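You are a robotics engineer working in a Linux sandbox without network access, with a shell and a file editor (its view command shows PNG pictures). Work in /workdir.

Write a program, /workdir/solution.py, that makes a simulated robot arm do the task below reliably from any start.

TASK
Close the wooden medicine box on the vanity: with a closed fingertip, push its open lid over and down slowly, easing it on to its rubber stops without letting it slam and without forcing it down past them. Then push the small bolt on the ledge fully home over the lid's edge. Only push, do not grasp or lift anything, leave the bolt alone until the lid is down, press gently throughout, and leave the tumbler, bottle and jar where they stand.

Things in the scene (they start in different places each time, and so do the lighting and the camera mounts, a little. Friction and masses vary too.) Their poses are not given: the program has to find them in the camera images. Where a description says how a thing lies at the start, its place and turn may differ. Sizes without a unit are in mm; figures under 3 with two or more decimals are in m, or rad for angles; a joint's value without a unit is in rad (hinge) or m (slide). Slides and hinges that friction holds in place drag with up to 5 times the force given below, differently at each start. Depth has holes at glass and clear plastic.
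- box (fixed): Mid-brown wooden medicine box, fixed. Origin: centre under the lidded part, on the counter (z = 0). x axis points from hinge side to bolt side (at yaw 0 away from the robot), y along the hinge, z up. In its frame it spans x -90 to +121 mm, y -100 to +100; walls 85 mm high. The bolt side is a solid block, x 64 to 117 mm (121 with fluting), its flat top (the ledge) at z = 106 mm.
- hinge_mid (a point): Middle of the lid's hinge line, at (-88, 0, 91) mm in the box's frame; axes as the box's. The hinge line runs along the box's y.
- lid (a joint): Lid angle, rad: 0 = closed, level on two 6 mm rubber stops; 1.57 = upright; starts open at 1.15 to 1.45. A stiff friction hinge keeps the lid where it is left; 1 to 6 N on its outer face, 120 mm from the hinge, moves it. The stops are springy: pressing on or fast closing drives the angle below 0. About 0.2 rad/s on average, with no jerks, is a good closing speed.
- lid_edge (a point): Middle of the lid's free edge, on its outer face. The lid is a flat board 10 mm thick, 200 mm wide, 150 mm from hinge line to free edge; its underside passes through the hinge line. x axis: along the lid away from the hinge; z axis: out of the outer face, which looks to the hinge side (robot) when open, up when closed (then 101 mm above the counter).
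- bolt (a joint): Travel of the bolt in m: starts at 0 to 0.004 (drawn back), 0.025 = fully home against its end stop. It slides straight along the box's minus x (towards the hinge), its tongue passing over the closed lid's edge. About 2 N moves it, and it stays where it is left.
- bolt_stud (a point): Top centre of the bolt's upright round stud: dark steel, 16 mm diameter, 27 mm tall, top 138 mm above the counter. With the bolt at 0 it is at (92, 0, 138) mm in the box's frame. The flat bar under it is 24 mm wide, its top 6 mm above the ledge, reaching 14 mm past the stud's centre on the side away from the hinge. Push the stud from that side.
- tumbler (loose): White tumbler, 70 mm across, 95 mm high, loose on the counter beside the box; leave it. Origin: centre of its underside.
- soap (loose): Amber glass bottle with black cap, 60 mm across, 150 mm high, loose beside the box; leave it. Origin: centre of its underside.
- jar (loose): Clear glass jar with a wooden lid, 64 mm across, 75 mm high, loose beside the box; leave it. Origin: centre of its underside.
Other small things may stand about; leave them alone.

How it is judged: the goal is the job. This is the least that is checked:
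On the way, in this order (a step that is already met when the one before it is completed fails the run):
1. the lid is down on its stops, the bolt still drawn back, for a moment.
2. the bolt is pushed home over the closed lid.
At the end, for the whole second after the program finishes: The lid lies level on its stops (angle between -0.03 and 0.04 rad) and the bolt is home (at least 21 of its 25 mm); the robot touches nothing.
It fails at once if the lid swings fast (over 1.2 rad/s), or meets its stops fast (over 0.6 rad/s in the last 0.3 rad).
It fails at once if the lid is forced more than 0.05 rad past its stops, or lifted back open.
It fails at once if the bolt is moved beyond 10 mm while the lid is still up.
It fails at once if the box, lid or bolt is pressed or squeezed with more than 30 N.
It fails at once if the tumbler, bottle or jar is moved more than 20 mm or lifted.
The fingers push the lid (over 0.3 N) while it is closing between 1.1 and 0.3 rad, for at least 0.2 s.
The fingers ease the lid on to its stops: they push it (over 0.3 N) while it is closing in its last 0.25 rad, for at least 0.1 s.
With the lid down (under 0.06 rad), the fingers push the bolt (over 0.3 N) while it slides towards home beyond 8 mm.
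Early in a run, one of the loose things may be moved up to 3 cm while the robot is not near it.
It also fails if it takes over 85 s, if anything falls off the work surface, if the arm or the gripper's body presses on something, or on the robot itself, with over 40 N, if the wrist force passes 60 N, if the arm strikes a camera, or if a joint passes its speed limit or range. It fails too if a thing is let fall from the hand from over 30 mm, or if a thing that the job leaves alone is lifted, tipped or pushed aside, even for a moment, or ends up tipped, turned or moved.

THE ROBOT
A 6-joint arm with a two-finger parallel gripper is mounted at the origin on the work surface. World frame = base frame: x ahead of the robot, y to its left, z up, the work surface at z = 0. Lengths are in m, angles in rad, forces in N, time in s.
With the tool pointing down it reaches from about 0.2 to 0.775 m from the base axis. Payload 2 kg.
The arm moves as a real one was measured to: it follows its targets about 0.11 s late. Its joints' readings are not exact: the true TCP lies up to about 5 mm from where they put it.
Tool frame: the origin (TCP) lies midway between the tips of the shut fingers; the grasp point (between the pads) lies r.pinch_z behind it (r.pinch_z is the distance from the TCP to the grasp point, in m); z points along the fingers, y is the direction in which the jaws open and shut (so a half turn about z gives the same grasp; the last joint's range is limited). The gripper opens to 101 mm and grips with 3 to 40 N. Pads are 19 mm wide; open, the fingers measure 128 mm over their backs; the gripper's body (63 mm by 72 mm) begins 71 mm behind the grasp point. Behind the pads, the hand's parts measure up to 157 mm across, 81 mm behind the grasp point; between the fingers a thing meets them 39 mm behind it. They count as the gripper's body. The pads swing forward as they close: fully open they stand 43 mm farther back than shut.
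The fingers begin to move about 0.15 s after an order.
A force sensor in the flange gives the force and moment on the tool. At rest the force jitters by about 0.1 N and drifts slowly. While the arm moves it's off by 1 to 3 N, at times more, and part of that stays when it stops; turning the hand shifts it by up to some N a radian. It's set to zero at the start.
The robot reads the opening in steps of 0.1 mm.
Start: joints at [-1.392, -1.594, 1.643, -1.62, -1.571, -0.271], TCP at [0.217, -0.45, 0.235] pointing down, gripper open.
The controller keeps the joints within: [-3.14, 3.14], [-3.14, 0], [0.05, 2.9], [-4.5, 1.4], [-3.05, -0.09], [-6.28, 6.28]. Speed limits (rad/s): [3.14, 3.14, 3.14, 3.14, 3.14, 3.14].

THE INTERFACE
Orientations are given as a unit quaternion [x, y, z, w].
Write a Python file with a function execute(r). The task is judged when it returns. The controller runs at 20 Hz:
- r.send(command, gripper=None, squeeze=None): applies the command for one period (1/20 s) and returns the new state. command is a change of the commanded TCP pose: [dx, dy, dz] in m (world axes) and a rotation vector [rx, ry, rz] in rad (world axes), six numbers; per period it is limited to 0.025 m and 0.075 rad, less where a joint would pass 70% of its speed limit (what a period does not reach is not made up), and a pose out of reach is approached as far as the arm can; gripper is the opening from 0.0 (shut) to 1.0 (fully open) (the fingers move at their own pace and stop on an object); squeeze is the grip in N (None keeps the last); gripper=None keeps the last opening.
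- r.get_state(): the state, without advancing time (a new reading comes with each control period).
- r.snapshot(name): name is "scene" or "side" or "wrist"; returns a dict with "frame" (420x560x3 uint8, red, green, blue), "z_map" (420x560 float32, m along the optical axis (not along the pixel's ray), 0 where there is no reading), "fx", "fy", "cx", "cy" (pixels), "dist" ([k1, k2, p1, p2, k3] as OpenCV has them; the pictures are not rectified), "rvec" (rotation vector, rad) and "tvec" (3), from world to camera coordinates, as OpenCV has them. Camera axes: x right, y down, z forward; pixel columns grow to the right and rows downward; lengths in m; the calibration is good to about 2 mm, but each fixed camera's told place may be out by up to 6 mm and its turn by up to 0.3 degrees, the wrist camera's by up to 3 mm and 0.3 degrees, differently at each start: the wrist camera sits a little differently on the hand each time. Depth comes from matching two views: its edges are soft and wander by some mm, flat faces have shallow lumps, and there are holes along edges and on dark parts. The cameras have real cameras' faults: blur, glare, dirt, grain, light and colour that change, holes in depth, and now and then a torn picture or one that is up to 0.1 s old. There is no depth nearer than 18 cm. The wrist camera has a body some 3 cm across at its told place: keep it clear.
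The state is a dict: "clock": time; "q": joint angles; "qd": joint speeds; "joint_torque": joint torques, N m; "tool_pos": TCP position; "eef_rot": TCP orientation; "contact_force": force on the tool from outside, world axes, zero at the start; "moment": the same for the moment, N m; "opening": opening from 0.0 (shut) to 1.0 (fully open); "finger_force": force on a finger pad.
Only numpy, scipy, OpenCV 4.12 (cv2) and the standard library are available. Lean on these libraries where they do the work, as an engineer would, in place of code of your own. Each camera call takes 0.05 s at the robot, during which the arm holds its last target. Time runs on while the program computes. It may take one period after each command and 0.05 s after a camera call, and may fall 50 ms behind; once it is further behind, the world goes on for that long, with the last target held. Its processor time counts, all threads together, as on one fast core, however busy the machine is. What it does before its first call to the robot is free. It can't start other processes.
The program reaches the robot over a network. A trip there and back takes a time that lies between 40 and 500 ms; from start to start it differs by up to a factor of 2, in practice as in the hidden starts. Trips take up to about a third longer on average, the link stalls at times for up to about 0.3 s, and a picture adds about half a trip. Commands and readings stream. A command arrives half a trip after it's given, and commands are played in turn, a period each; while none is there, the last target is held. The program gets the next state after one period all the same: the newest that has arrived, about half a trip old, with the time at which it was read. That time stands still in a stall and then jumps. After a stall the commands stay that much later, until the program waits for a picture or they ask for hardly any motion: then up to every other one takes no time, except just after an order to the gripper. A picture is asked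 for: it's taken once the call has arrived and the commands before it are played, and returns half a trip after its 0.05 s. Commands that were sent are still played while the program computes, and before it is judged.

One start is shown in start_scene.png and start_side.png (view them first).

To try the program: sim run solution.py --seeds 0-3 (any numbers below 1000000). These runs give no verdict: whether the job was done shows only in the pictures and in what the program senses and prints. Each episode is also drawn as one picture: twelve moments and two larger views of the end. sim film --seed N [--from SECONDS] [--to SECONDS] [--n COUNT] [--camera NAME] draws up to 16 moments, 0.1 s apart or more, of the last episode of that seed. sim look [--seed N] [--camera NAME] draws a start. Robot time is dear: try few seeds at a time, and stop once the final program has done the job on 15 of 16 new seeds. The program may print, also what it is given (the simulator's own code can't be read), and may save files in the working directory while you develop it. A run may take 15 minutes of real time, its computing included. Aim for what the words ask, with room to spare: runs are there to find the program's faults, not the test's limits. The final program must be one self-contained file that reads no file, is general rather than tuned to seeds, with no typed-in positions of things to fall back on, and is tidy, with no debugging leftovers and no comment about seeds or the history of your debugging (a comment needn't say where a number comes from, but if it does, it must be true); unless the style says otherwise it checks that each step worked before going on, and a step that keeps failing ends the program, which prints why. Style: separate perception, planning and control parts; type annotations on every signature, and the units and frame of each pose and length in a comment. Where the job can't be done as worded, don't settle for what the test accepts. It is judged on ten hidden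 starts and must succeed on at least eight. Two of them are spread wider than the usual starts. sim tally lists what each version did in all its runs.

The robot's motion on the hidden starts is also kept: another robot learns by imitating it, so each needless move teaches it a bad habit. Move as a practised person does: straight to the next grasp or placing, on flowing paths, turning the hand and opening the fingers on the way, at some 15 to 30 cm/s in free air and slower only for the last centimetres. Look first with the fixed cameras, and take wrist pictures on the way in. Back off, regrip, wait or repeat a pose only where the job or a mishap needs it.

View /workdir/start_scene.png

View /workdir/start_side.png

```bash
cd /workdir; ls -la; sim --help; sim run --help; sim look --help; sim film --help; python3 -V; nproc
```

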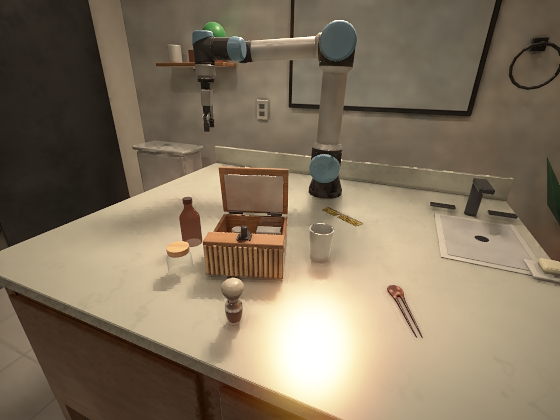

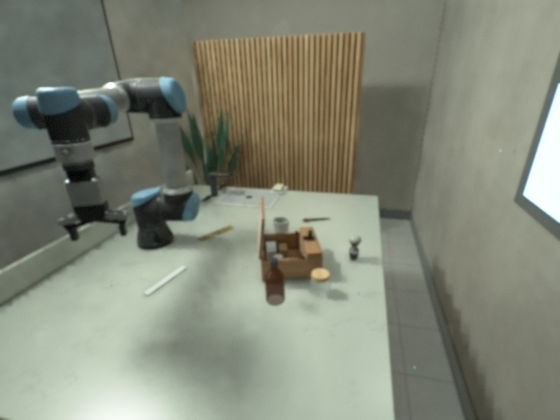

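```text
total 484
drwxr-xr-x  3 agent agent   4096 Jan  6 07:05 .
drwxr-xr-x 23 root  root    4096 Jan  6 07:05 ..
drwxr-xr-x  2 agent agent   4096 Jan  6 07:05 pics
-rw-r--r--  1 agent agent 227337 Jan  1  1970 start_scene.png
-rw-r--r--  1 agent agent 252407 Jan  1  1970 start_side.png
usage: sim [-h] {run,look,film,tally} ...

positional arguments:
  {run,look,film,tally}

options:
  -h, --help            show this help message and exit
usage: sim run [-h] [--seeds SEEDS] [--film] program

positional arguments:
  program

options:
  -h, --help     show this help message and exit
  --seeds SEEDS
  --film
usage: sim look [-h] [--seed SEED] [--camera CAMERA]

options:
  -h, --help       show this help message and exit
  --seed SEED
  --camera CAMERA
usage: sim film [-h] [--seed SEED] [--from START] [--to STOP] [--n N]
                [--camera CAMERA]

options:
  -h, --help       show this help message and exit
  --seed SEED
  --from START
  --to STOP
  --n N
  --camera CAMERA
Python 3.13.15
4
```

```bash
cd /workdir; mkdir -p data; cat > cap.py <<'E'
import pickle, time, os, glob
import numpy as np
def execute(r):
    out={}
    print(r.get_state(), r.pinch_z, [a for a in dir(r) if not a.startswith('_')])
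    for k in range(2):
        for n in ("scene","side","wrist"):
            out[n,k]=r.snapshot(n)
            print(n, r.get_state()['clock'])
    out['state']=r.get_state()
    for n in ("scene","side","wrist"):
        print({k:v for k,v in out[n,0].items() if k not in('frame','z_map')})
    i=len(glob.glob('data/cap_*.pkl'))
    pickle.dump(out,open(f'data/cap_{i}_{os.getpid()}.pkl','wb'))
E
sim run cap.py --seeds 0-3; ls data pics; sim tally
```

```text
seed 0: ran (2.48 s)
  peaks (forces smoothed over 0.04 s; joint_speed as a share of its limit): {'wrist_N': 0.02, 'joint_speed': 0.0}
  printed:
    {'clock': 0.0, 'q': array([-1.392312, -1.593912,  1.643424, -1.6203  , -1.5708  , -0.271332]), 'qd': array([ 0.00149983, -0.00098852, -0.00326858, -0.0010628 , -0.00268395,
           -0.00023458]), 'joint_torque': array([ 4.42503243e-02, -2.12013357e+01, -2.25195808e+01, -2.46577781e+00,
           -1.08002241e-02,  2.07805569e-02]), 'tool_pos': array([ 0.21738906, -0.45025143,  0.23498785]), 'eef_rot': array([ 8.46994728e-01, -5.31601289e-01, -4.16171634e-06, -1.84040874e-06]), 'contact_force': array([0., 0., 0.]), 'moment': array([-5.11991559e-05, -7.20388480e-04,  4.35770483e-04]), 'finger_force': 0.0, 'opening': 1.0} 0.015 ['Unreachable', 'get_state', 'pinch_z', 'send', 'snapshot']
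    scene 0.15
    side 0.3417
    wrist 0.5417
    scene 0.7417
    side 0.9333
    wrist 1.1333
    {'fx': 290.6166666666667, 'fy': 290.6166666666667, 'cx': 279.5, 'cy': 209.5, 'dist': array([0.0016, 0.    , 0.    , 0.    , 0.    ]), 'rvec': array([ 1.24332082,  1.89032298, -1.16595605]), 'tvec': array([ 0.21852444, -0.10281897,  1.35201987])}
    {'fx': 306.53000000000003, 'fy': 306.53000000000003, 'cx': 284.53999999999996, 'cy': 218.32, 'dist': array([0., 0., 0., 0., 0.]), 'rvec': array([ 1.97591213,  0.24752307, -0.14716245]), 'tvec': array([-0.57613316,  0.07921015,  1.3352712 ])}
    {'fx': 342.44, 'fy': 342.04625000000004, 'cx': 282.32625, 'cy': 209.6225, 'dist': array([-5.458e-02,  6.029e-02,  8.000e-05,  9.400e-04, -1.958e-02]), 'rvec': array([-0.67090749,  2.93086447,  0.55786013]), 'tvec': array([-0.0167498 ,  0.39134712,  0.595097  ])}
seed 1: ran (2.48 s)
  peaks (forces smoothed over 0.04 s; joint_speed as a share of its limit): {'wrist_N': 0.02, 'joint_speed': 0.0}
  printed:
    {'clock': 0.0, 'q': array([-1.3923  , -1.593888,  1.6434  , -1.620312, -1.5708  , -0.271296]), 'qd': array([-0.00072898,  0.00058264, -0.00279321,  0.00014446,  0.00351815,
            0.00257768]), 'joint_torque': array([  0.0555276 , -21.26952929, -22.49384218,  -2.4580548 ,
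             0.04666625,   0.04840679]), 'tool_pos': array([ 0.21739698, -0.45026279,  0.23498929]), 'eef_rot': array([ 8.46988349e-01, -5.31611453e-01, -1.20473294e-07,  2.59455277e-06]), 'contact_force': array([0., 0., 0.]), 'moment': array([0.00834971, 0.00556615, 0.00314626]), 'finger_force': 0.0, 'opening': 1.0} 0.015 ['Unreachable', 'get_state', 'pinch_z', 'send', 'snapshot']
    scene 0.1417
    side 0.3417
    wrist 0.5333
    scene 0.7333
    side 0.925
    wrist 1.125
    {'fx': 290.6166666666667, 'fy': 290.6166666666667, 'cx': 279.5, 'cy': 209.5, 'dist': array([0.0016, 0.    , 0.    , 0.    , 0.    ]), 'rvec': array([ 1.25896241,  1.83081133, -1.16879249]), 'tvec': array([ 0.18749953, -0.09686567,  1.34144432])}
    {'fx': 306.53000000000003, 'fy': 306.53000000000003, 'cx': 284.53999999999996, 'cy': 218.32, 'dist': array([0., 0., 0., 0., 0.]), 'rvec': array([ 1.99613192,  0.21233357, -0.17163123]), 'tvec': array([-0.57385677,  0.10024995,  1.33049423])}
    {'fx': 342.44, 'fy': 342.04625000000004, 'cx': 282.32625, 'cy': 209.6225, 'dist': array([-5.458e-02,  6.029e-02,  8.000e-05,  9.400e-04, -1.958e-02]), 'rvec': array([-0.67090749,  2.93086447,  0.55786013]), 'tvec': array([-0.01675355,  0.39134679,  0.59509671])}
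seed 2: ran (2.46 s)
  peaks (forces smoothed over 0.04 s; joint_speed as a share of its limit): {'wrist_N': 0.02, 'joint_speed': 0.0}
  printed:
    {'clock': 0.0, 'q': array([-1.392276, -1.593888,  1.643412, -1.6203  , -1.570812, -0.271284]), 'qd': array([-0.00113091, -0.00142967,  0.00200866,  0.00144149,  0.00195644,
           -0.0026045 ]), 'joint_torque': array([ 4.44371441e-02, -2.13153698e+01, -2.25216131e+01, -2.46681453e+00,
           -6.08145582e-03, -3.74814139e-02]), 'tool_pos': array([ 0.21740239, -0.45025018,  0.23498219]), 'eef_rot': array([ 8.46991538e-01, -5.31606371e-01, -1.26379496e-05, -2.23365579e-06]), 'contact_force': array([0., 0., 0.]), 'moment': array([-0.00012818,  0.00121303,  0.00091474]), 'finger_force': 0.0, 'opening': 1.0} 0.015 ['Unreachable', 'get_state', 'pinch_z', 'send', 'snapshot']
    scene 0.1417
    side 0.3417
    wrist 0.5417
    scene 0.7333
    side 0.9167
    wrist 1.1167
    {'fx': 290.6166666666667, 'fy': 290.6166666666667, 'cx': 279.5, 'cy': 209.5, 'dist': array([0.0016, 0.    , 0.    , 0.    , 0.    ]), 'rvec': array([ 1.25249735,  1.88332937, -1.20782331]), 'tvec': array([ 0.24636859, -0.10903082,  1.36068827])}
    {'fx': 306.53000000000003, 'fy': 306.53000000000003, 'cx': 284.53999999999996, 'cy': 218.32, 'dist': array([0., 0., 0., 0., 0.]), 'rvec': array([ 2.01777744,  0.2503727 , -0.13665222]), 'tvec': array([-0.58417252,  0.06269714,  1.33354703])}
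    {'fx': 342.44, 'fy': 342.04625000000004, 'cx': 282.32625, 'cy': 209.6225, 'dist': array([-5.458e-02,  6.029e-02,  8.000e-05,  9.400e-04, -1.958e-02]), 'rvec': array([-0.67090759,  2.93086441,  0.55786044]), 'tvec': array([-0.01675701,  0.39134882,  0.59509666])}
seed 3: ran (2.44 s)
  peaks (forces smoothed over 0.04 s; joint_speed as a share of its limit): {'wrist_N': 0.02, 'joint_speed': 0.0}
  printed:
    {'clock': 0.0, 'q': array([-1.392288, -1.5939  ,  1.6434  , -1.6203  , -1.570776, -0.271296]), 'qd': array([-0.0016617 ,  0.00162485,  0.00031179,  0.00208307, -0.00063322,
           -0.00184762]), 'joint_torque': array([ 9.11460134e-04, -2.13923864e+01, -2.25333290e+01, -2.40847106e+00,
            1.84587122e-02, -7.47879557e-03]), 'tool_pos': array([ 0.2174094 , -0.45025397,  0.23499387]), 'eef_rot': array([ 8.46991538e-01, -5.31606371e-01,  8.74921703e-06, -5.48807416e-06]), 'contact_force': array([0., 0., 0.]), 'moment': array([-0.00657326,  0.00102955,  0.00501097]), 'finger_force': 0.0, 'opening': 1.0} 0.015 ['Unreachable', 'get_state', 'pinch_z', 'send', 'snapshot']
    scene 0.15
    side 0.3417
    wrist 0.5333
    scene 0.7167
    side 0.9083
    wrist 1.1
    {'fx': 290.6166666666667, 'fy': 290.6166666666667, 'cx': 279.5, 'cy': 209.5, 'dist': array([0.0016, 0.    , 0.    , 0.    , 0.    ]), 'rvec': array([ 1.25688761,  1.87510211, -1.18278102]), 'tvec': array([ 0.23229738, -0.11105391,  1.35949976])}
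    {'fx': 306.53000000000003, 'fy': 306.53000000000003, 'cx': 284.53999999999996, 'cy': 218.32, 'dist': array([0., 0., 0., 0., 0.]), 'rvec': array([ 1.98159246,  0.24595075, -0.14728317]), 'tvec': array([-0.56259347,  0.0853045 ,  1.31011258])}
    {'fx': 342.44, 'fy': 342.04625000000004, 'cx': 282.32625, 'cy': 209.6225, 'dist': array([-5.458e-02,  6.029e-02,  8.000e-05,  9.400e-04, -1.958e-02]), 'rvec': array([-0.67090744,  2.93086444,  0.55786006]), 'tvec': array([-0.01675193,  0.39134679,  0.59509681])}
4 run
data:
cap_0_884.pkl
cap_1_883.pkl
cap_2_880.pkl
cap_3_886.pkl

pics:
version 1, cap.py: 4 runs, on seeds 0-3; peak wrist force 0 N, highest fall 0 mm, largest shift of a thing to be left alone 0 mm
The program as it stands hasn't run.
```

```bash
cd /workdir; cat > view.py <<'E'
import pickle,glob,cv2,numpy as np
rows=[]
for f in sorted(glob.glob('data/cap_*.pkl')):
    d=pickle.load(open(f,'rb'))
    row=[]
    for n in('scene','side'):
        s=d[n,0]; z=s['z_map']
        zc=cv2.applyColorMap(np.clip((z-0.6)/0.9*255,0,255).astype(np.uint8),cv2.COLORMAP_TURBO); zc[z==0]=0
        for im in (s['frame'][...,::-1],zc):
            row.append(cv2.resize(im[130:340,140:420],None,fx=1.7,fy=1.7,interpolation=cv2.INTER_CUBIC))
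    rows.append(np.hstack(row))
    print(f,d['scene',0]['tvec'])
cv2.imwrite('pics/v.png',np.vstack(rows))
cv2.imwrite('pics/w.png',d['wrist',0]['frame'][...,::-1])
from scipy.spatial.transform import Rotation as R
for n in('scene','side','wrist'):
    s=d[n,0];Rc=R.from_rotvec(s['rvec']).as_matrix();p=-Rc.T@s['tvec'];print(n,p,Rc[2])
Rt=R.from_quat(d['state']['eef_rot']).as_matrix()
print(Rt,Rt.T@(p-d['state']['tool_pos']),Rt.T@Rc.T)
E
python3 view.py; python3 -c "import matplotlib; print(matplotlib.__version__)"
```

View /workdir/pics/v.png

View /workdir/pics/w.png

```text
data/cap_0_884.pkl [ 0.23229738 -0.11105391  1.35949976]
data/cap_1_883.pkl [ 0.24636859 -0.10903082  1.36068827]
data/cap_2_880.pkl [ 0.21852444 -0.10281897  1.35201987]
data/cap_3_886.pkl [ 0.18749953 -0.09686567  1.34144432]
scene [1.24675661 0.26572937 0.46797194] [-0.85219124 -0.31776485 -0.4156869 ]
side [ 0.83869952 -1.00210729  0.63398787] [-0.21582873  0.88190988 -0.41910968]
wrist [ 0.23842801 -0.53185593  0.40970044] [-0.15994314  0.33075523 -0.93006407]
[[ 4.34746106e-01 -9.00553065e-01  6.71630675e-06]
 [-9.00553065e-01 -4.34746106e-01  9.67275815e-06]
 [-5.79094379e-06 -1.02535846e-05 -1.00000000e+00]] [ 0.08262432  0.016524   -0.1747224 ] [[ 3.36041385e-04 -9.30066167e-01 -3.67391906e-01]
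 [ 9.99999934e-01  2.61656632e-04  2.52273881e-04]
 [-1.38500873e-04 -3.67391967e-01  9.30066193e-01]]
Traceback (most recent call last):
  File "<string>", line 1, in <module>
    import matplotlib; print(matplotlib.__version__)
    ^^^^^^^^^^^^^^^^^
ModuleNotFoundError: No module named 'matplotlib'
```

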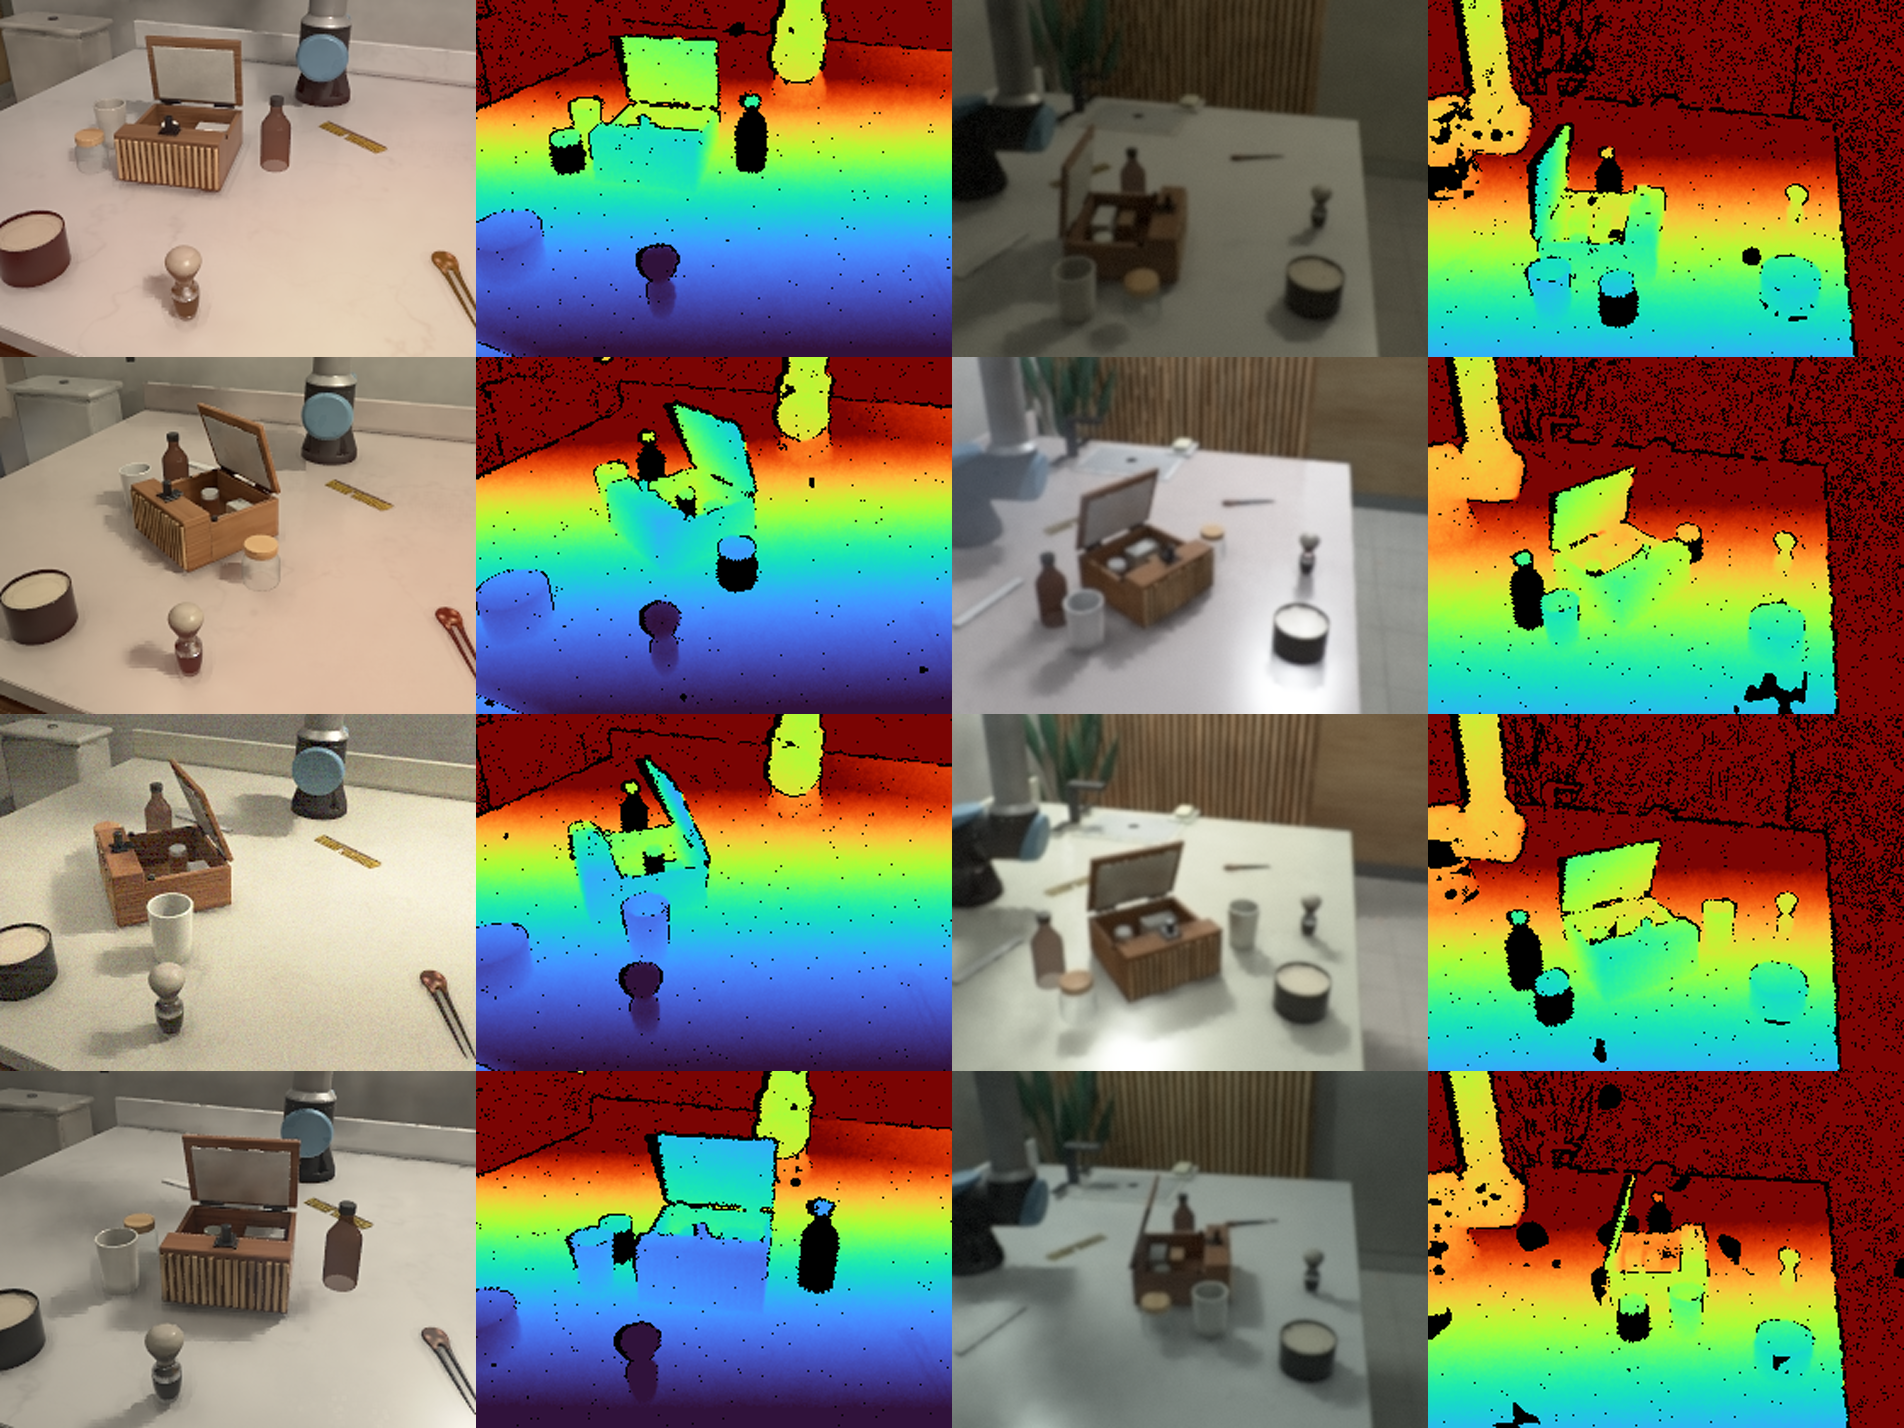

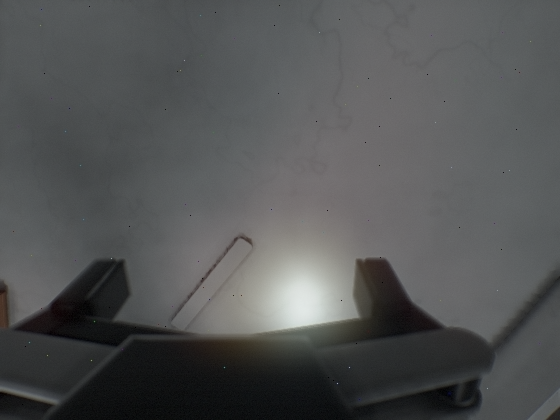

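```bash
cd /workdir; cat > perc.py <<'E'
from __future__ import annotations
from dataclasses import dataclass
import cv2, numpy as np
from scipy import ndimage
from scipy.optimize import least_squares
from scipy.spatial.transform import Rotation
HINGE=np.array([-0.088,0,0.091])
def cloud(s,step=1):
    z=s['z_map']
    smooth=cv2.morphologyEx(z,cv2.MORPH_GRADIENT,np.ones((3,3),np.uint8))<0.03
    v,u=np.nonzero((z>0)[::step,::step]);v=v*step;u=u*step
    K=np.array([[s['fx'],0,s['cx']],[0,s['fy'],s['cy']],[0,0,1]])
    xy=cv2.undistortPoints(np.c_[u,v].astype(np.float32)[:,None],K,np.asarray(s['dist']))[:,0]
    pc=np.c_[xy,np.ones(len(xy))]*z[v,u][:,None]
    return (pc-s['tvec'])@Rotation.from_rotvec(s['rvec']).as_matrix(), s['frame'][v,u]
E
cat > v2.py <<'E'
from perc import *
import pickle,glob
rows=[]
for f in sorted(glob.glob('data/cap_*.pkl')):
    d=pickle.load(open(f,'rb'))
    im=np.zeros((450,900,3),np.uint8)
    for n,c in(('scene',(0,255,0)),('side',(255,100,255))):
        P,_=cloud(d[n,0])
        m=(abs(P[:,2])<0.02)&(P[:,0]>0.2)&(P[:,0]<0.8)&(abs(P[:,1])<0.35)
        A=np.c_[P[m,0]-.5,P[m,1],np.ones(m.sum())];co=np.linalg.lstsq(A,P[m,2],rcond=None)[0]
        print(f,n,co.round(4),np.std(P[m,2]-A@co).round(4))
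        m=(P[:,2]>0.02)&(P[:,0]>0.3)&(P[:,0]<0.75)&(abs(P[:,1])<0.225)&(P[:,2]<.4)
        Q=P[m]
        im[(225-Q[:,1]*1000).astype(int),(Q[:,0]*1000-300).astype(int)]=c
        im[(420-Q[:,2]*1000).astype(int),(Q[:,0]*1000+150).astype(int)]=c
    rows.append(im)
cv2.imwrite('pics/v.png',np.vstack([np.hstack(rows[:2]),np.hstack(rows[2:])]))
E
python3 v2.py; sim look --seed 5; ls pics
```

View /workdir/pics/v.png

```text
data/cap_0_884.pkl scene [ 0.0007 -0.0033 -0.0011] 0.0025
data/cap_0_884.pkl side [-0.0019 -0.0061 -0.006 ] 0.0043
data/cap_1_883.pkl scene [-0.0008  0.0035 -0.0037] 0.003
data/cap_1_883.pkl side [ 0.0031  0.0026 -0.0003] 0.0039
data/cap_2_880.pkl scene [-0.0043  0.002   0.0055] 0.0023
data/cap_2_880.pkl side [-0.0063  0.0032  0.0025] 0.0037
data/cap_3_886.pkl scene [ 0.0006  0.0016 -0.004 ] 0.0033
data/cap_3_886.pkl side [-0.0025  0.0005 -0.0019] 0.0035
picture: /workdir/pics/look_1.png
look_1.png
v.png
w.png
```

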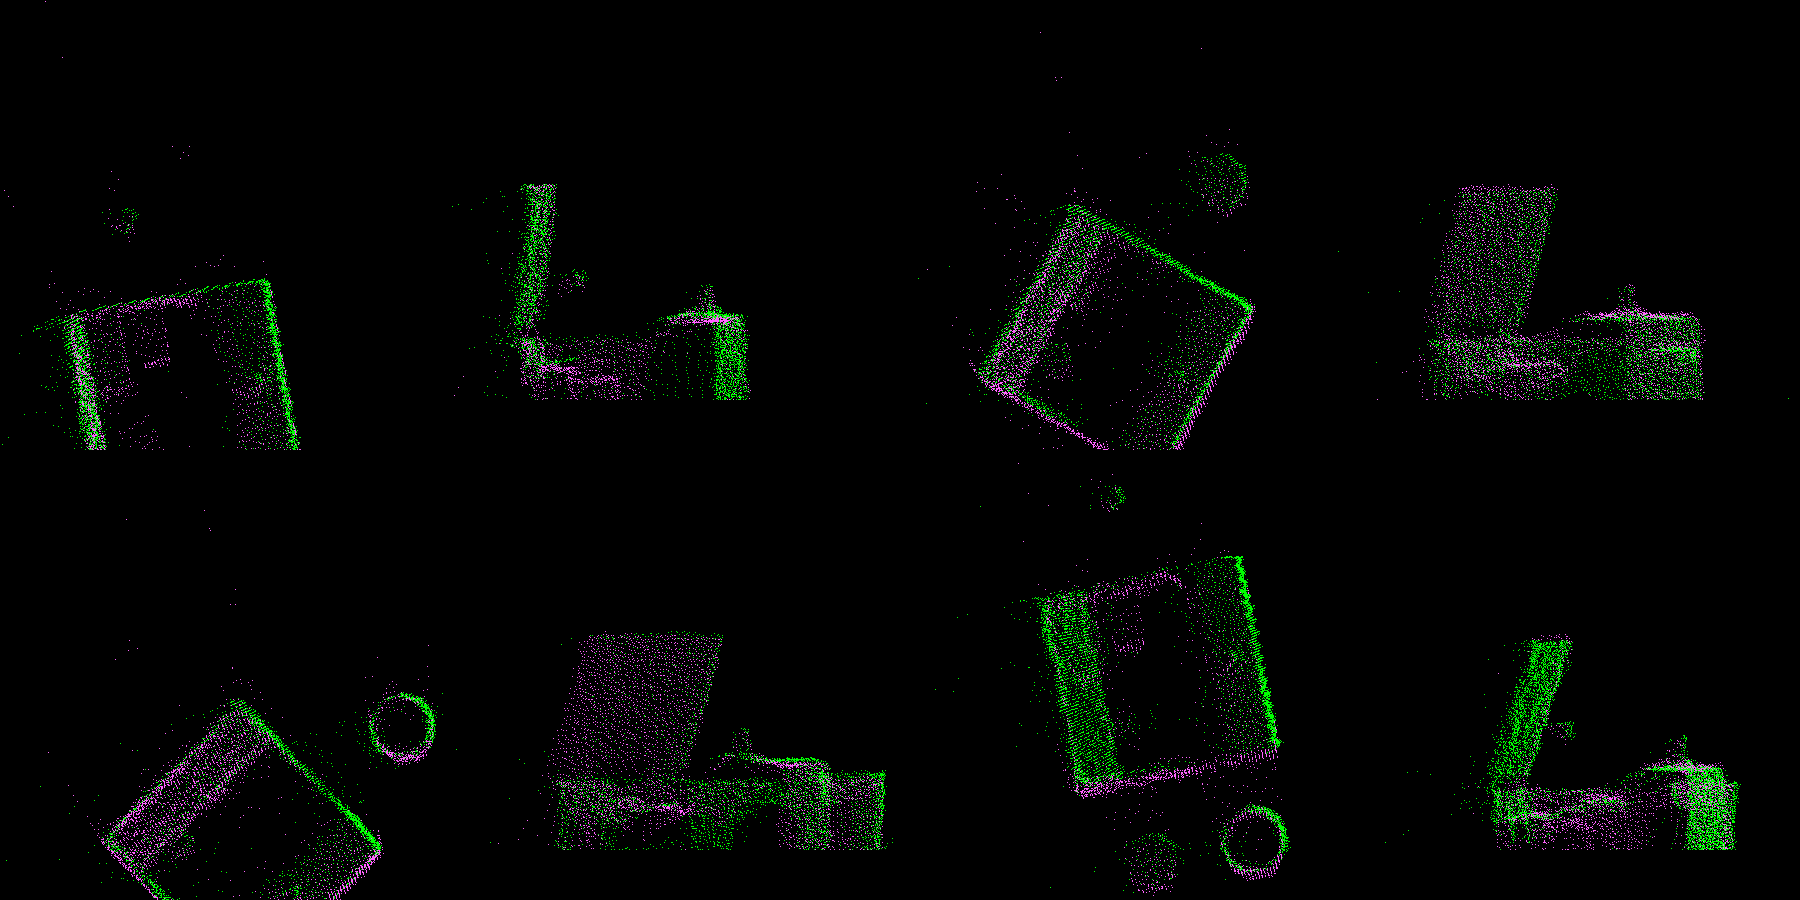

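```bash
cd /workdir; cat > solution.py <<'E'
"""Close the medicine box's lid with a fingertip, then push its bolt home."""
from __future__ import annotations

from dataclasses import dataclass
from typing import Any, Callable, Optional

import cv2
import numpy as np
from scipy import ndimage
from scipy.optimize import least_squares
from scipy.spatial.transform import Rotation

Array = np.ndarray

HINGE = np.array([-0.088, 0.0, 0.091])
LID_LENGTH, LID_THICKNESS, HALF_WIDTH = 0.150, 0.010, 0.100
BODY = (np.array([-0.090, -HALF_WIDTH, 0.0]), np.array([0.119, HALF_WIDTH, 0.085]))
BLOCK = (np.array([0.064, -HALF_WIDTH, 0.0]), np.array([0.119, HALF_WIDTH, 0.106]))
LID = (np.array([0.0, -HALF_WIDTH, 0.0]), np.array([LID_LENGTH, HALF_WIDTH, LID_THICKNESS]))
PERIOD=0.05
TIP=0.0095

class TaskError(RuntimeError):
    pass

def about_z(a): return np.array([[np.cos(a),-np.sin(a),0],[np.sin(a),np.cos(a),0],[0,0,1]])
def lid_axes(a): return np.array([[np.cos(a),0,-np.sin(a)],[0,1,0],[np.sin(a),0,np.cos(a)]])

@dataclass(frozen=True)
class Box:
    origin: Array
    yaw: float
    lid: float
    def to_world(self,p): return p@about_z(self.yaw).T+self.origin
    def from_world(self,p): return (p-self.origin)@about_z(self.yaw)

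@dataclass(frozen=True)
class Cloud:
    points: Array
    eye: Array

def depth_cloud(s):
    z=s['z_map']
    v,u=np.nonzero((z>0)&(z<2.0))
    K=np.array([[s['fx'],0,s['cx']],[0,s['fy'],s['cy']],[0,0,1]])
    xy=cv2.undistortPoints(np.c_[u,v].astype(np.float32)[:,None],K,np.asarray(s['dist']))[:,0]
    Rm=Rotation.from_rotvec(s['rvec']).as_matrix()
    pc=np.c_[xy,np.ones(len(xy))]*z[v,u][:,None]
    return Cloud((pc-s['tvec'])@Rm,-s['tvec']@Rm)

def levelled(c):
    P=c.points
    rad=np.hypot(P[:,0],P[:,1])
    P=P[(rad>0.15)&(rad<0.95)&(P[:,2]>-0.03)&(P[:,2]<0.26)]
    F=P[(abs(P[:,2])<0.02)][::20]
    fit=least_squares(lambda k:F[:,:2]@k[:2]+k[2]-F[:,2],np.zeros(3),loss='cauchy',f_scale=0.002).x
    P[:,2]-=P[:,:2]@fit[:2]+fit[2]
    return Cloud(P[P[:,2]>0.015],c.eye)

def face_distance(p,eye,cub):
    lo,hi=cub
    out=np.maximum(np.maximum(lo-p,p-hi),0)**2
    tot=out.sum(1)
    best=np.full(len(p),np.inf)
    for k in range(3):
        if not lo[k]<=eye[k]<=hi[k]:
            face=np.clip(eye[k],lo[k],hi[k])
            best=np.minimum(best,tot-out[:,k]+(p[:,k]-face)**2)
    return np.sqrt(np.maximum(best,0))

def model_distance(box,c):
    p,e=box.from_world(c.points),box.from_world(c.eye)
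    A=lid_axes(box.lid)
    return np.minimum.reduce([face_distance(p,e,BODY),face_distance(p,e,BLOCK),face_distance((p-HINGE)@A,(e-HINGE)@A,LID)])

def lid_guesses(clouds):
    P=np.vstack([c.points for c in clouds])
    P=P[(P[:,2]>0.165)&(P[:,2]<0.225)]
    cell=((P[:,:2]+1)/0.01).astype(int)
    cnt=np.zeros((200,200));np.add.at(cnt,tuple(cell.T),1)
    lab,n=ndimage.label(ndimage.binary_dilation(cnt>=3))
    of=lab[tuple(cell.T)]
    out=[]
    for i in range(1,n+1):
        Q=P[of==i,:2]
        if len(Q)<80: continue
        (cx,cy),(w,h),ang=cv2.minAreaRect(Q.astype(np.float32))
        if not 0.12<max(w,h)<0.30: continue
        yaw=np.radians(ang)+(np.pi/2 if w>h else 0)
        for y in (yaw,yaw+np.pi):
            y=(y+np.pi)%(2*np.pi)-np.pi
            out.append(Box(np.array([cx,cy,0])+about_z(y)@[0.06,0,0],y,1.3))
    return out

def fit_box(g,clouds,reach,scale,count):
    near=[]
    for c in clouds:
        P=c.points[np.linalg.norm(c.points[:,:2]-g.origin[:2],axis=1)<0.2]
        P=P[model_distance(g,Cloud(P,c.eye))<reach]
        near.append(Cloud(P[::len(P)//count+1],c.eye))
    mk=lambda k:Box(np.array([k[0],k[1],0]),k[2],k[3])
    f=least_squares(lambda k:np.concatenate([model_distance(mk(k),c) for c in near]),[*g.origin[:2],g.yaw,g.lid],loss='cauchy',f_scale=scale,x_scale=[1,1,10,10],max_nfev=20,ftol=1e-4)
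    return mk(f.x)

def support(b,clouds): return sum(int((model_distance(b,c)<0.005).sum()) for c in clouds)

def locate(clouds):
    fits=[fit_box(g,clouds,0.04,0.01,300) for g in lid_guesses(clouds)]
    sc=[support(b,clouds) for b in fits]
    print('support',sc)
    return fit_box(fits[int(np.argmax(sc))],clouds,0.012,0.004,1200)

# planning
def bezier(c,n=200):
    t=np.linspace(0,1,n)[:,None]
    return (1-t)**3*c[0]+3*t*(1-t)**2*c[1]+3*t*t*(1-t)*c[2]+t**3*c[3]

def tip_on_lid(a):
    a=np.asarray(a)
    return HINGE+np.stack([0.125*np.cos(a)-0.01*np.sin(a)-TIP,0*a,0.125*np.sin(a)+0.01*np.cos(a)],-1)

def timed(poses,limit,acc=0.5):
    ds=np.linalg.norm(np.diff(poses[:,:3],axis=0),axis=1)
    s=np.r_[0,np.cumsum(ds)]
    v=np.minimum(limit,1.2/np.maximum(abs(np.gradient(poses[:,3],s)),1e-9))
    v[0]=v[-1]=0
    v=np.sqrt(np.min(v[None]**2+2*acc*abs(s[:,None]-s[None]),axis=1))
    t=np.r_[0,np.cumsum(2*ds/(v[1:]+v[:-1]))]
    tt=np.arange(PERIOD,t[-1]+PERIOD,PERIOD)
    return np.stack([np.interp(tt,t,poses[:,k]) for k in range(4)],1)

class Arm:
    def __init__(s,r):
        s.r=r;st=r.get_state();s.state=st
        x=Rotation.from_quat(st['eef_rot']).as_matrix()[:,0]
        s.target=np.r_[st['tool_pos'],np.arctan2(x[1],x[0])]
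    def step(s,pose):
        d=pose-s.target
        s.state=s.r.send([*d[:3],0,0,d[3]],gripper=0.0)
        s.target=pose.copy()
    def line(s,p,v):
        P=np.linspace(s.target,np.r_[p,s.target[3]],50)
        return timed(P,np.full(50,v))

def execute(r):
    arm=Arm(r)
    box=locate([levelled(depth_cloud(r.snapshot(n))) for n in('scene','side')])
    print(box, r.get_state()['clock'])
    ang=np.linspace(box.lid+0.13,-0.07,200)
    arc=tip_on_lid(ang)
    p0=box.from_world(arm.target[:3]);p3=arc[0]
    p2=p3+[-0.09,0,0.02]
    free=bezier([p0,p0+(p2-p0)/2+[0,0,0.02],p2,p3])[:-1]
    t=np.clip(np.linspace(0,1.15,len(free)),0,1)
    yaw=np.r_[arm.target[3]+(box.yaw-arm.target[3])*t*t*(3-2*t),np.full(len(arc),box.yaw)]
    lim=np.r_[np.full(len(free),0.25),np.interp(ang,[0.04,0.2],[0.006,0.028])]
    F=[]
    base=None
    for p in timed(np.c_[box.to_world(np.vstack([free,arc])),yaw],lim):
        arm.step(p)
        f=arm.state['contact_force'];z=arm.state['tool_pos'][2]
        if np.linalg.norm(f)>20: print('abort');break
        if 0.113<z<0.135: F.append(f[2])
        if z<0.113 and f[2]>np.median(F)+4:
            print('stop',z,p[2],np.median(F));break
    for i in range(6): arm.step(arm.target)
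    for p in arm.line(box.to_world(np.array([0.045,0,0.165])),0.15): arm.step(p)
    r.snapshot('wrist');r.snapshot('wrist');r.snapshot('scene');r.snapshot('side')
    for p in arm.line(box.to_world(np.array([0.065,0,0.165])),0.15): arm.step(p)
    r.snapshot('wrist')
    for q in ([0.13,0,0.165],[0.13,0,0.124]):
        for p in arm.line(box.to_world(np.array(q)),0.15): arm.step(p)
    f0=arm.state['contact_force']
    for p in arm.line(box.to_world(np.array([0.074,0,0.124])),0.012):
        arm.step(p)
        if np.linalg.norm(arm.state['contact_force']-f0)>13: break
    for i in range(4): arm.step(arm.target)
    h=box.from_world(arm.target[:3])
    for q in (h+[0.008,0,0],h+[0.008,0,0.05],[0.04,0,0.18]):
        for p in arm.line(box.to_world(np.array(q)),0.15): arm.step(p)
    r.snapshot('wrist');r.snapshot('scene');r.snapshot('side')
E
cat > t1.py <<'E'
from solution import *
import pickle,glob,time
for f in sorted(glob.glob('data/cap_*.pkl')):
    d=pickle.load(open(f,'rb'))
    for k in (0,1):
        t=time.process_time()
        cl=[levelled(depth_cloud(d[n,k])) for n in('scene','side')]
        t1=time.process_time()
        b=locate(cl);print(b,t1-t,time.process_time()-t)
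    for c in cl: print('   ',fit_box(b,[c],0.015,0.004,2000))
E
python3 t1.py
cat > mkdev.sh <<'E'
#!/bin/bash
# dev.py = solution.py + a logging wrapper
cat solution.py > dev.py
cat >> dev.py <<'X'

_execute=execute
class _Rec:
    def __init__(s,r): s.r=r;s.log=[];s.pics=[];s.pinch_z=r.pinch_z
    def get_state(s): return s.r.get_state()
    def send(s,c,**k):
        st=s.r.send(c,**k);s.log.append((np.array(c),st));return st
    def snapshot(s,n):
        p=s.r.snapshot(n);s.pics.append((n,len(s.log),p,s.r.get_state()));return p
def execute(r):
    import pickle,os,time
    w=_Rec(r);s0=r.get_state()
    try: _execute(w)
    finally:
        name='data/run_%d.pkl'%int(abs(w.pics[0][2]['tvec'][0])*1e6)
        pickle.dump(dict(s0=s0,log=w.log,pics=w.pics),open(name,'wb'));print(name)
X
E
chmod +x mkdev.sh
```

```text
support [518, 470, 6376, 2196]
Box(origin=array([ 0.46582548, -0.17085008,  0.        ]), yaw=np.float64(0.1811551725106479), lid=np.float64(1.4328961764367738)) 0.23305920499999988 0.6099929459999999
support [6349, 2192]
Box(origin=array([ 0.46580106, -0.17145907,  0.        ]), yaw=np.float64(0.18103800129547762), lid=np.float64(1.4278171291137505)) 0.212585193 0.46650734799999993
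    Box(origin=array([ 0.46571894, -0.17403856,  0.        ]), yaw=np.float64(0.1816614153228007), lid=np.float64(1.4253836827823116))
    Box(origin=array([ 0.46802519, -0.1700143 ,  0.        ]), yaw=np.float64(0.17849622388986797), lid=np.float64(1.4445404213165622))
support [473, 513, 1207, 6696]
Box(origin=array([ 0.50117569, -0.11106992,  0.        ]), yaw=np.float64(-0.5099014302205733), lid=np.float64(1.2696512651658773)) 0.2062433880000003 0.5779830939999999
support [488, 476, 1231, 6521]
Box(origin=array([ 0.50111735, -0.11121698,  0.        ]), yaw=np.float64(-0.5097250174091212), lid=np.float64(1.26775112891859)) 0.19601986999999976 0.5650682629999997
    Box(origin=array([ 0.49845165, -0.11059269,  0.        ]), yaw=np.float64(-0.5143845003922453), lid=np.float64(1.2632733212449192))
    Box(origin=array([ 0.50415788, -0.110548  ,  0.        ]), yaw=np.float64(-0.5167388371117837), lid=np.float64(1.2695750674089628))
support [473, 480, 1239, 6057]
Box(origin=array([ 0.52884479, -0.15898582,  0.        ]), yaw=np.float64(-0.7926865109127872), lid=np.float64(1.1902903828884837)) 0.18932727599999977 0.5785700579999999
support [479, 476, 1201, 6045]
Box(origin=array([ 0.52897661, -0.15868958,  0.        ]), yaw=np.float64(-0.793330423551012), lid=np.float64(1.1854772227150325)) 0.20845995199999967 0.5953899469999997
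    Box(origin=array([ 0.52786325, -0.15857152,  0.        ]), yaw=np.float64(-0.7945560252948671), lid=np.float64(1.1973061127348412))
    Box(origin=array([ 0.53156403, -0.15624851,  0.        ]), yaw=np.float64(-0.7968525687591044), lid=np.float64(1.1794705540582209))
support [534, 507, 6407, 870]
Box(origin=array([ 0.54186113, -0.00356602,  0.        ]), yaw=np.float64(0.20321659589879343), lid=np.float64(1.2263209757635478)) 0.186943007 0.5666195939999996
support [416, 422, 6397, 868]
Box(origin=array([ 0.54205923, -0.00322447,  0.        ]), yaw=np.float64(0.20078396070512658), lid=np.float64(1.2297080890236094)) 0.1791705540000006 0.5505202800000006
    Box(origin=array([ 0.54214227, -0.00351142,  0.        ]), yaw=np.float64(0.203349632909794), lid=np.float64(1.2307866802226248))
    Box(origin=array([ 0.54586496, -0.00242442,  0.        ]), yaw=np.float64(0.20565749499652658), lid=np.float64(1.226757842593521))
```

```bash
cd /workdir; ./mkdev.sh; sim run dev.py --seeds 0-1; cat > lg.py <<'E'
import pickle,sys,numpy as np,cv2
from scipy.spatial.transform import Rotation as R
W,H=1600,420
ims=[]
for f in sys.argv[1:]:
    d=pickle.load(open(f,'rb'))
    t=np.array([s['clock'] for c,s in d['log']]);F=np.array([s['contact_force'] for c,s in d['log']]);P=np.array([s['tool_pos'] for c,s in d['log']])
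    x=R.from_quat(d['log'][-1][1]['eef_rot']).as_matrix()[:,0];y=np.cross([0,0,1],x)
    Fb=np.c_[F@x,F@y,F[:,2]]
    im=np.full((H,W,3),255,np.uint8)
    X=lambda t_:(t_/ (t[-1]+.2)*W).astype(int)
    for n in range(-10,21,5):
        cv2.line(im,(0,280-n*13),(W,280-n*13),(210,)*3);cv2.putText(im,str(n),(0,280-n*13),0,.4,(0,0,0))
    for s in range(int(t[-1])+1):
        xx=int(X(np.array(s)));cv2.line(im,(xx,0),(xx,H),(230,)*3);cv2.putText(im,str(s),(xx,H-4),0,.4,(0,0,0))
    for k,c in enumerate([(0,0,255),(0,160,0),(255,0,0)]):
        cv2.polylines(im,[np.c_[X(t),(280-Fb[:,k]*13).astype(int)]],False,c)
    cv2.polylines(im,[np.c_[X(t),(280-(P[:,2]-.1)*1300).astype(int)]],False,(0,0,0))
    q=np.array([s['qd'] for c,s in d['log']])
    dt=np.diff(t);v=np.linalg.norm(np.diff(P,axis=0),axis=1)/np.maximum(dt,.02)
    cv2.polylines(im,[np.c_[X(t[1:]),(H-5-v*400).astype(int)]],False,(200,0,200))
    cv2.putText(im,f,(600,15),0,.5,(0,0,0))
    ims.append(im)
cv2.imwrite('pics/log.png',np.vstack(ims))
E
python3 lg.py data/run_*.pkl; ls pics
```

View /workdir/pics/log.png

```text
seed 0: ran (22.93 s, 0.21 s of it while the program computed)
  peaks (forces smoothed over 0.04 s; joint_speed as a share of its limit): {'wrist_N': 28.26, 'joint_speed': 0.21}
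  printed:
    support [481, 491, 1149, 6010]
    Box(origin=array([ 0.52880207, -0.15885119,  0.        ]), yaw=np.float64(-0.7978404723034723), lid=np.float64(1.190213923314462)) 0.55
    stop 0.09797929426440372 0.0957554294328934 6.898077049089619
    data/run_218524.pkl
seed 1: ran (23.32 s, 0.26 s of it while the program computed)
  peaks (forces smoothed over 0.04 s; joint_speed as a share of its limit): {'wrist_N': 29.87, 'joint_speed': 0.22}
  printed:
    support [496, 507, 6144, 859]
    Box(origin=array([ 0.54170812, -0.00307114,  0.        ]), yaw=np.float64(0.20107610290501332), lid=np.float64(1.2259382281531568)) 0.6
    stop 0.09802818502067447 0.09621295192964875 5.817300841760179
    data/run_187499.pkl
seed 0 drawn, picture: /workdir/pics/film_6_0.png
seed 1 drawn, picture: /workdir/pics/film_6_1.png
2 run
film_6_0.png
film_6_1.png
log.png
look_1.png
v.png
w.png
```

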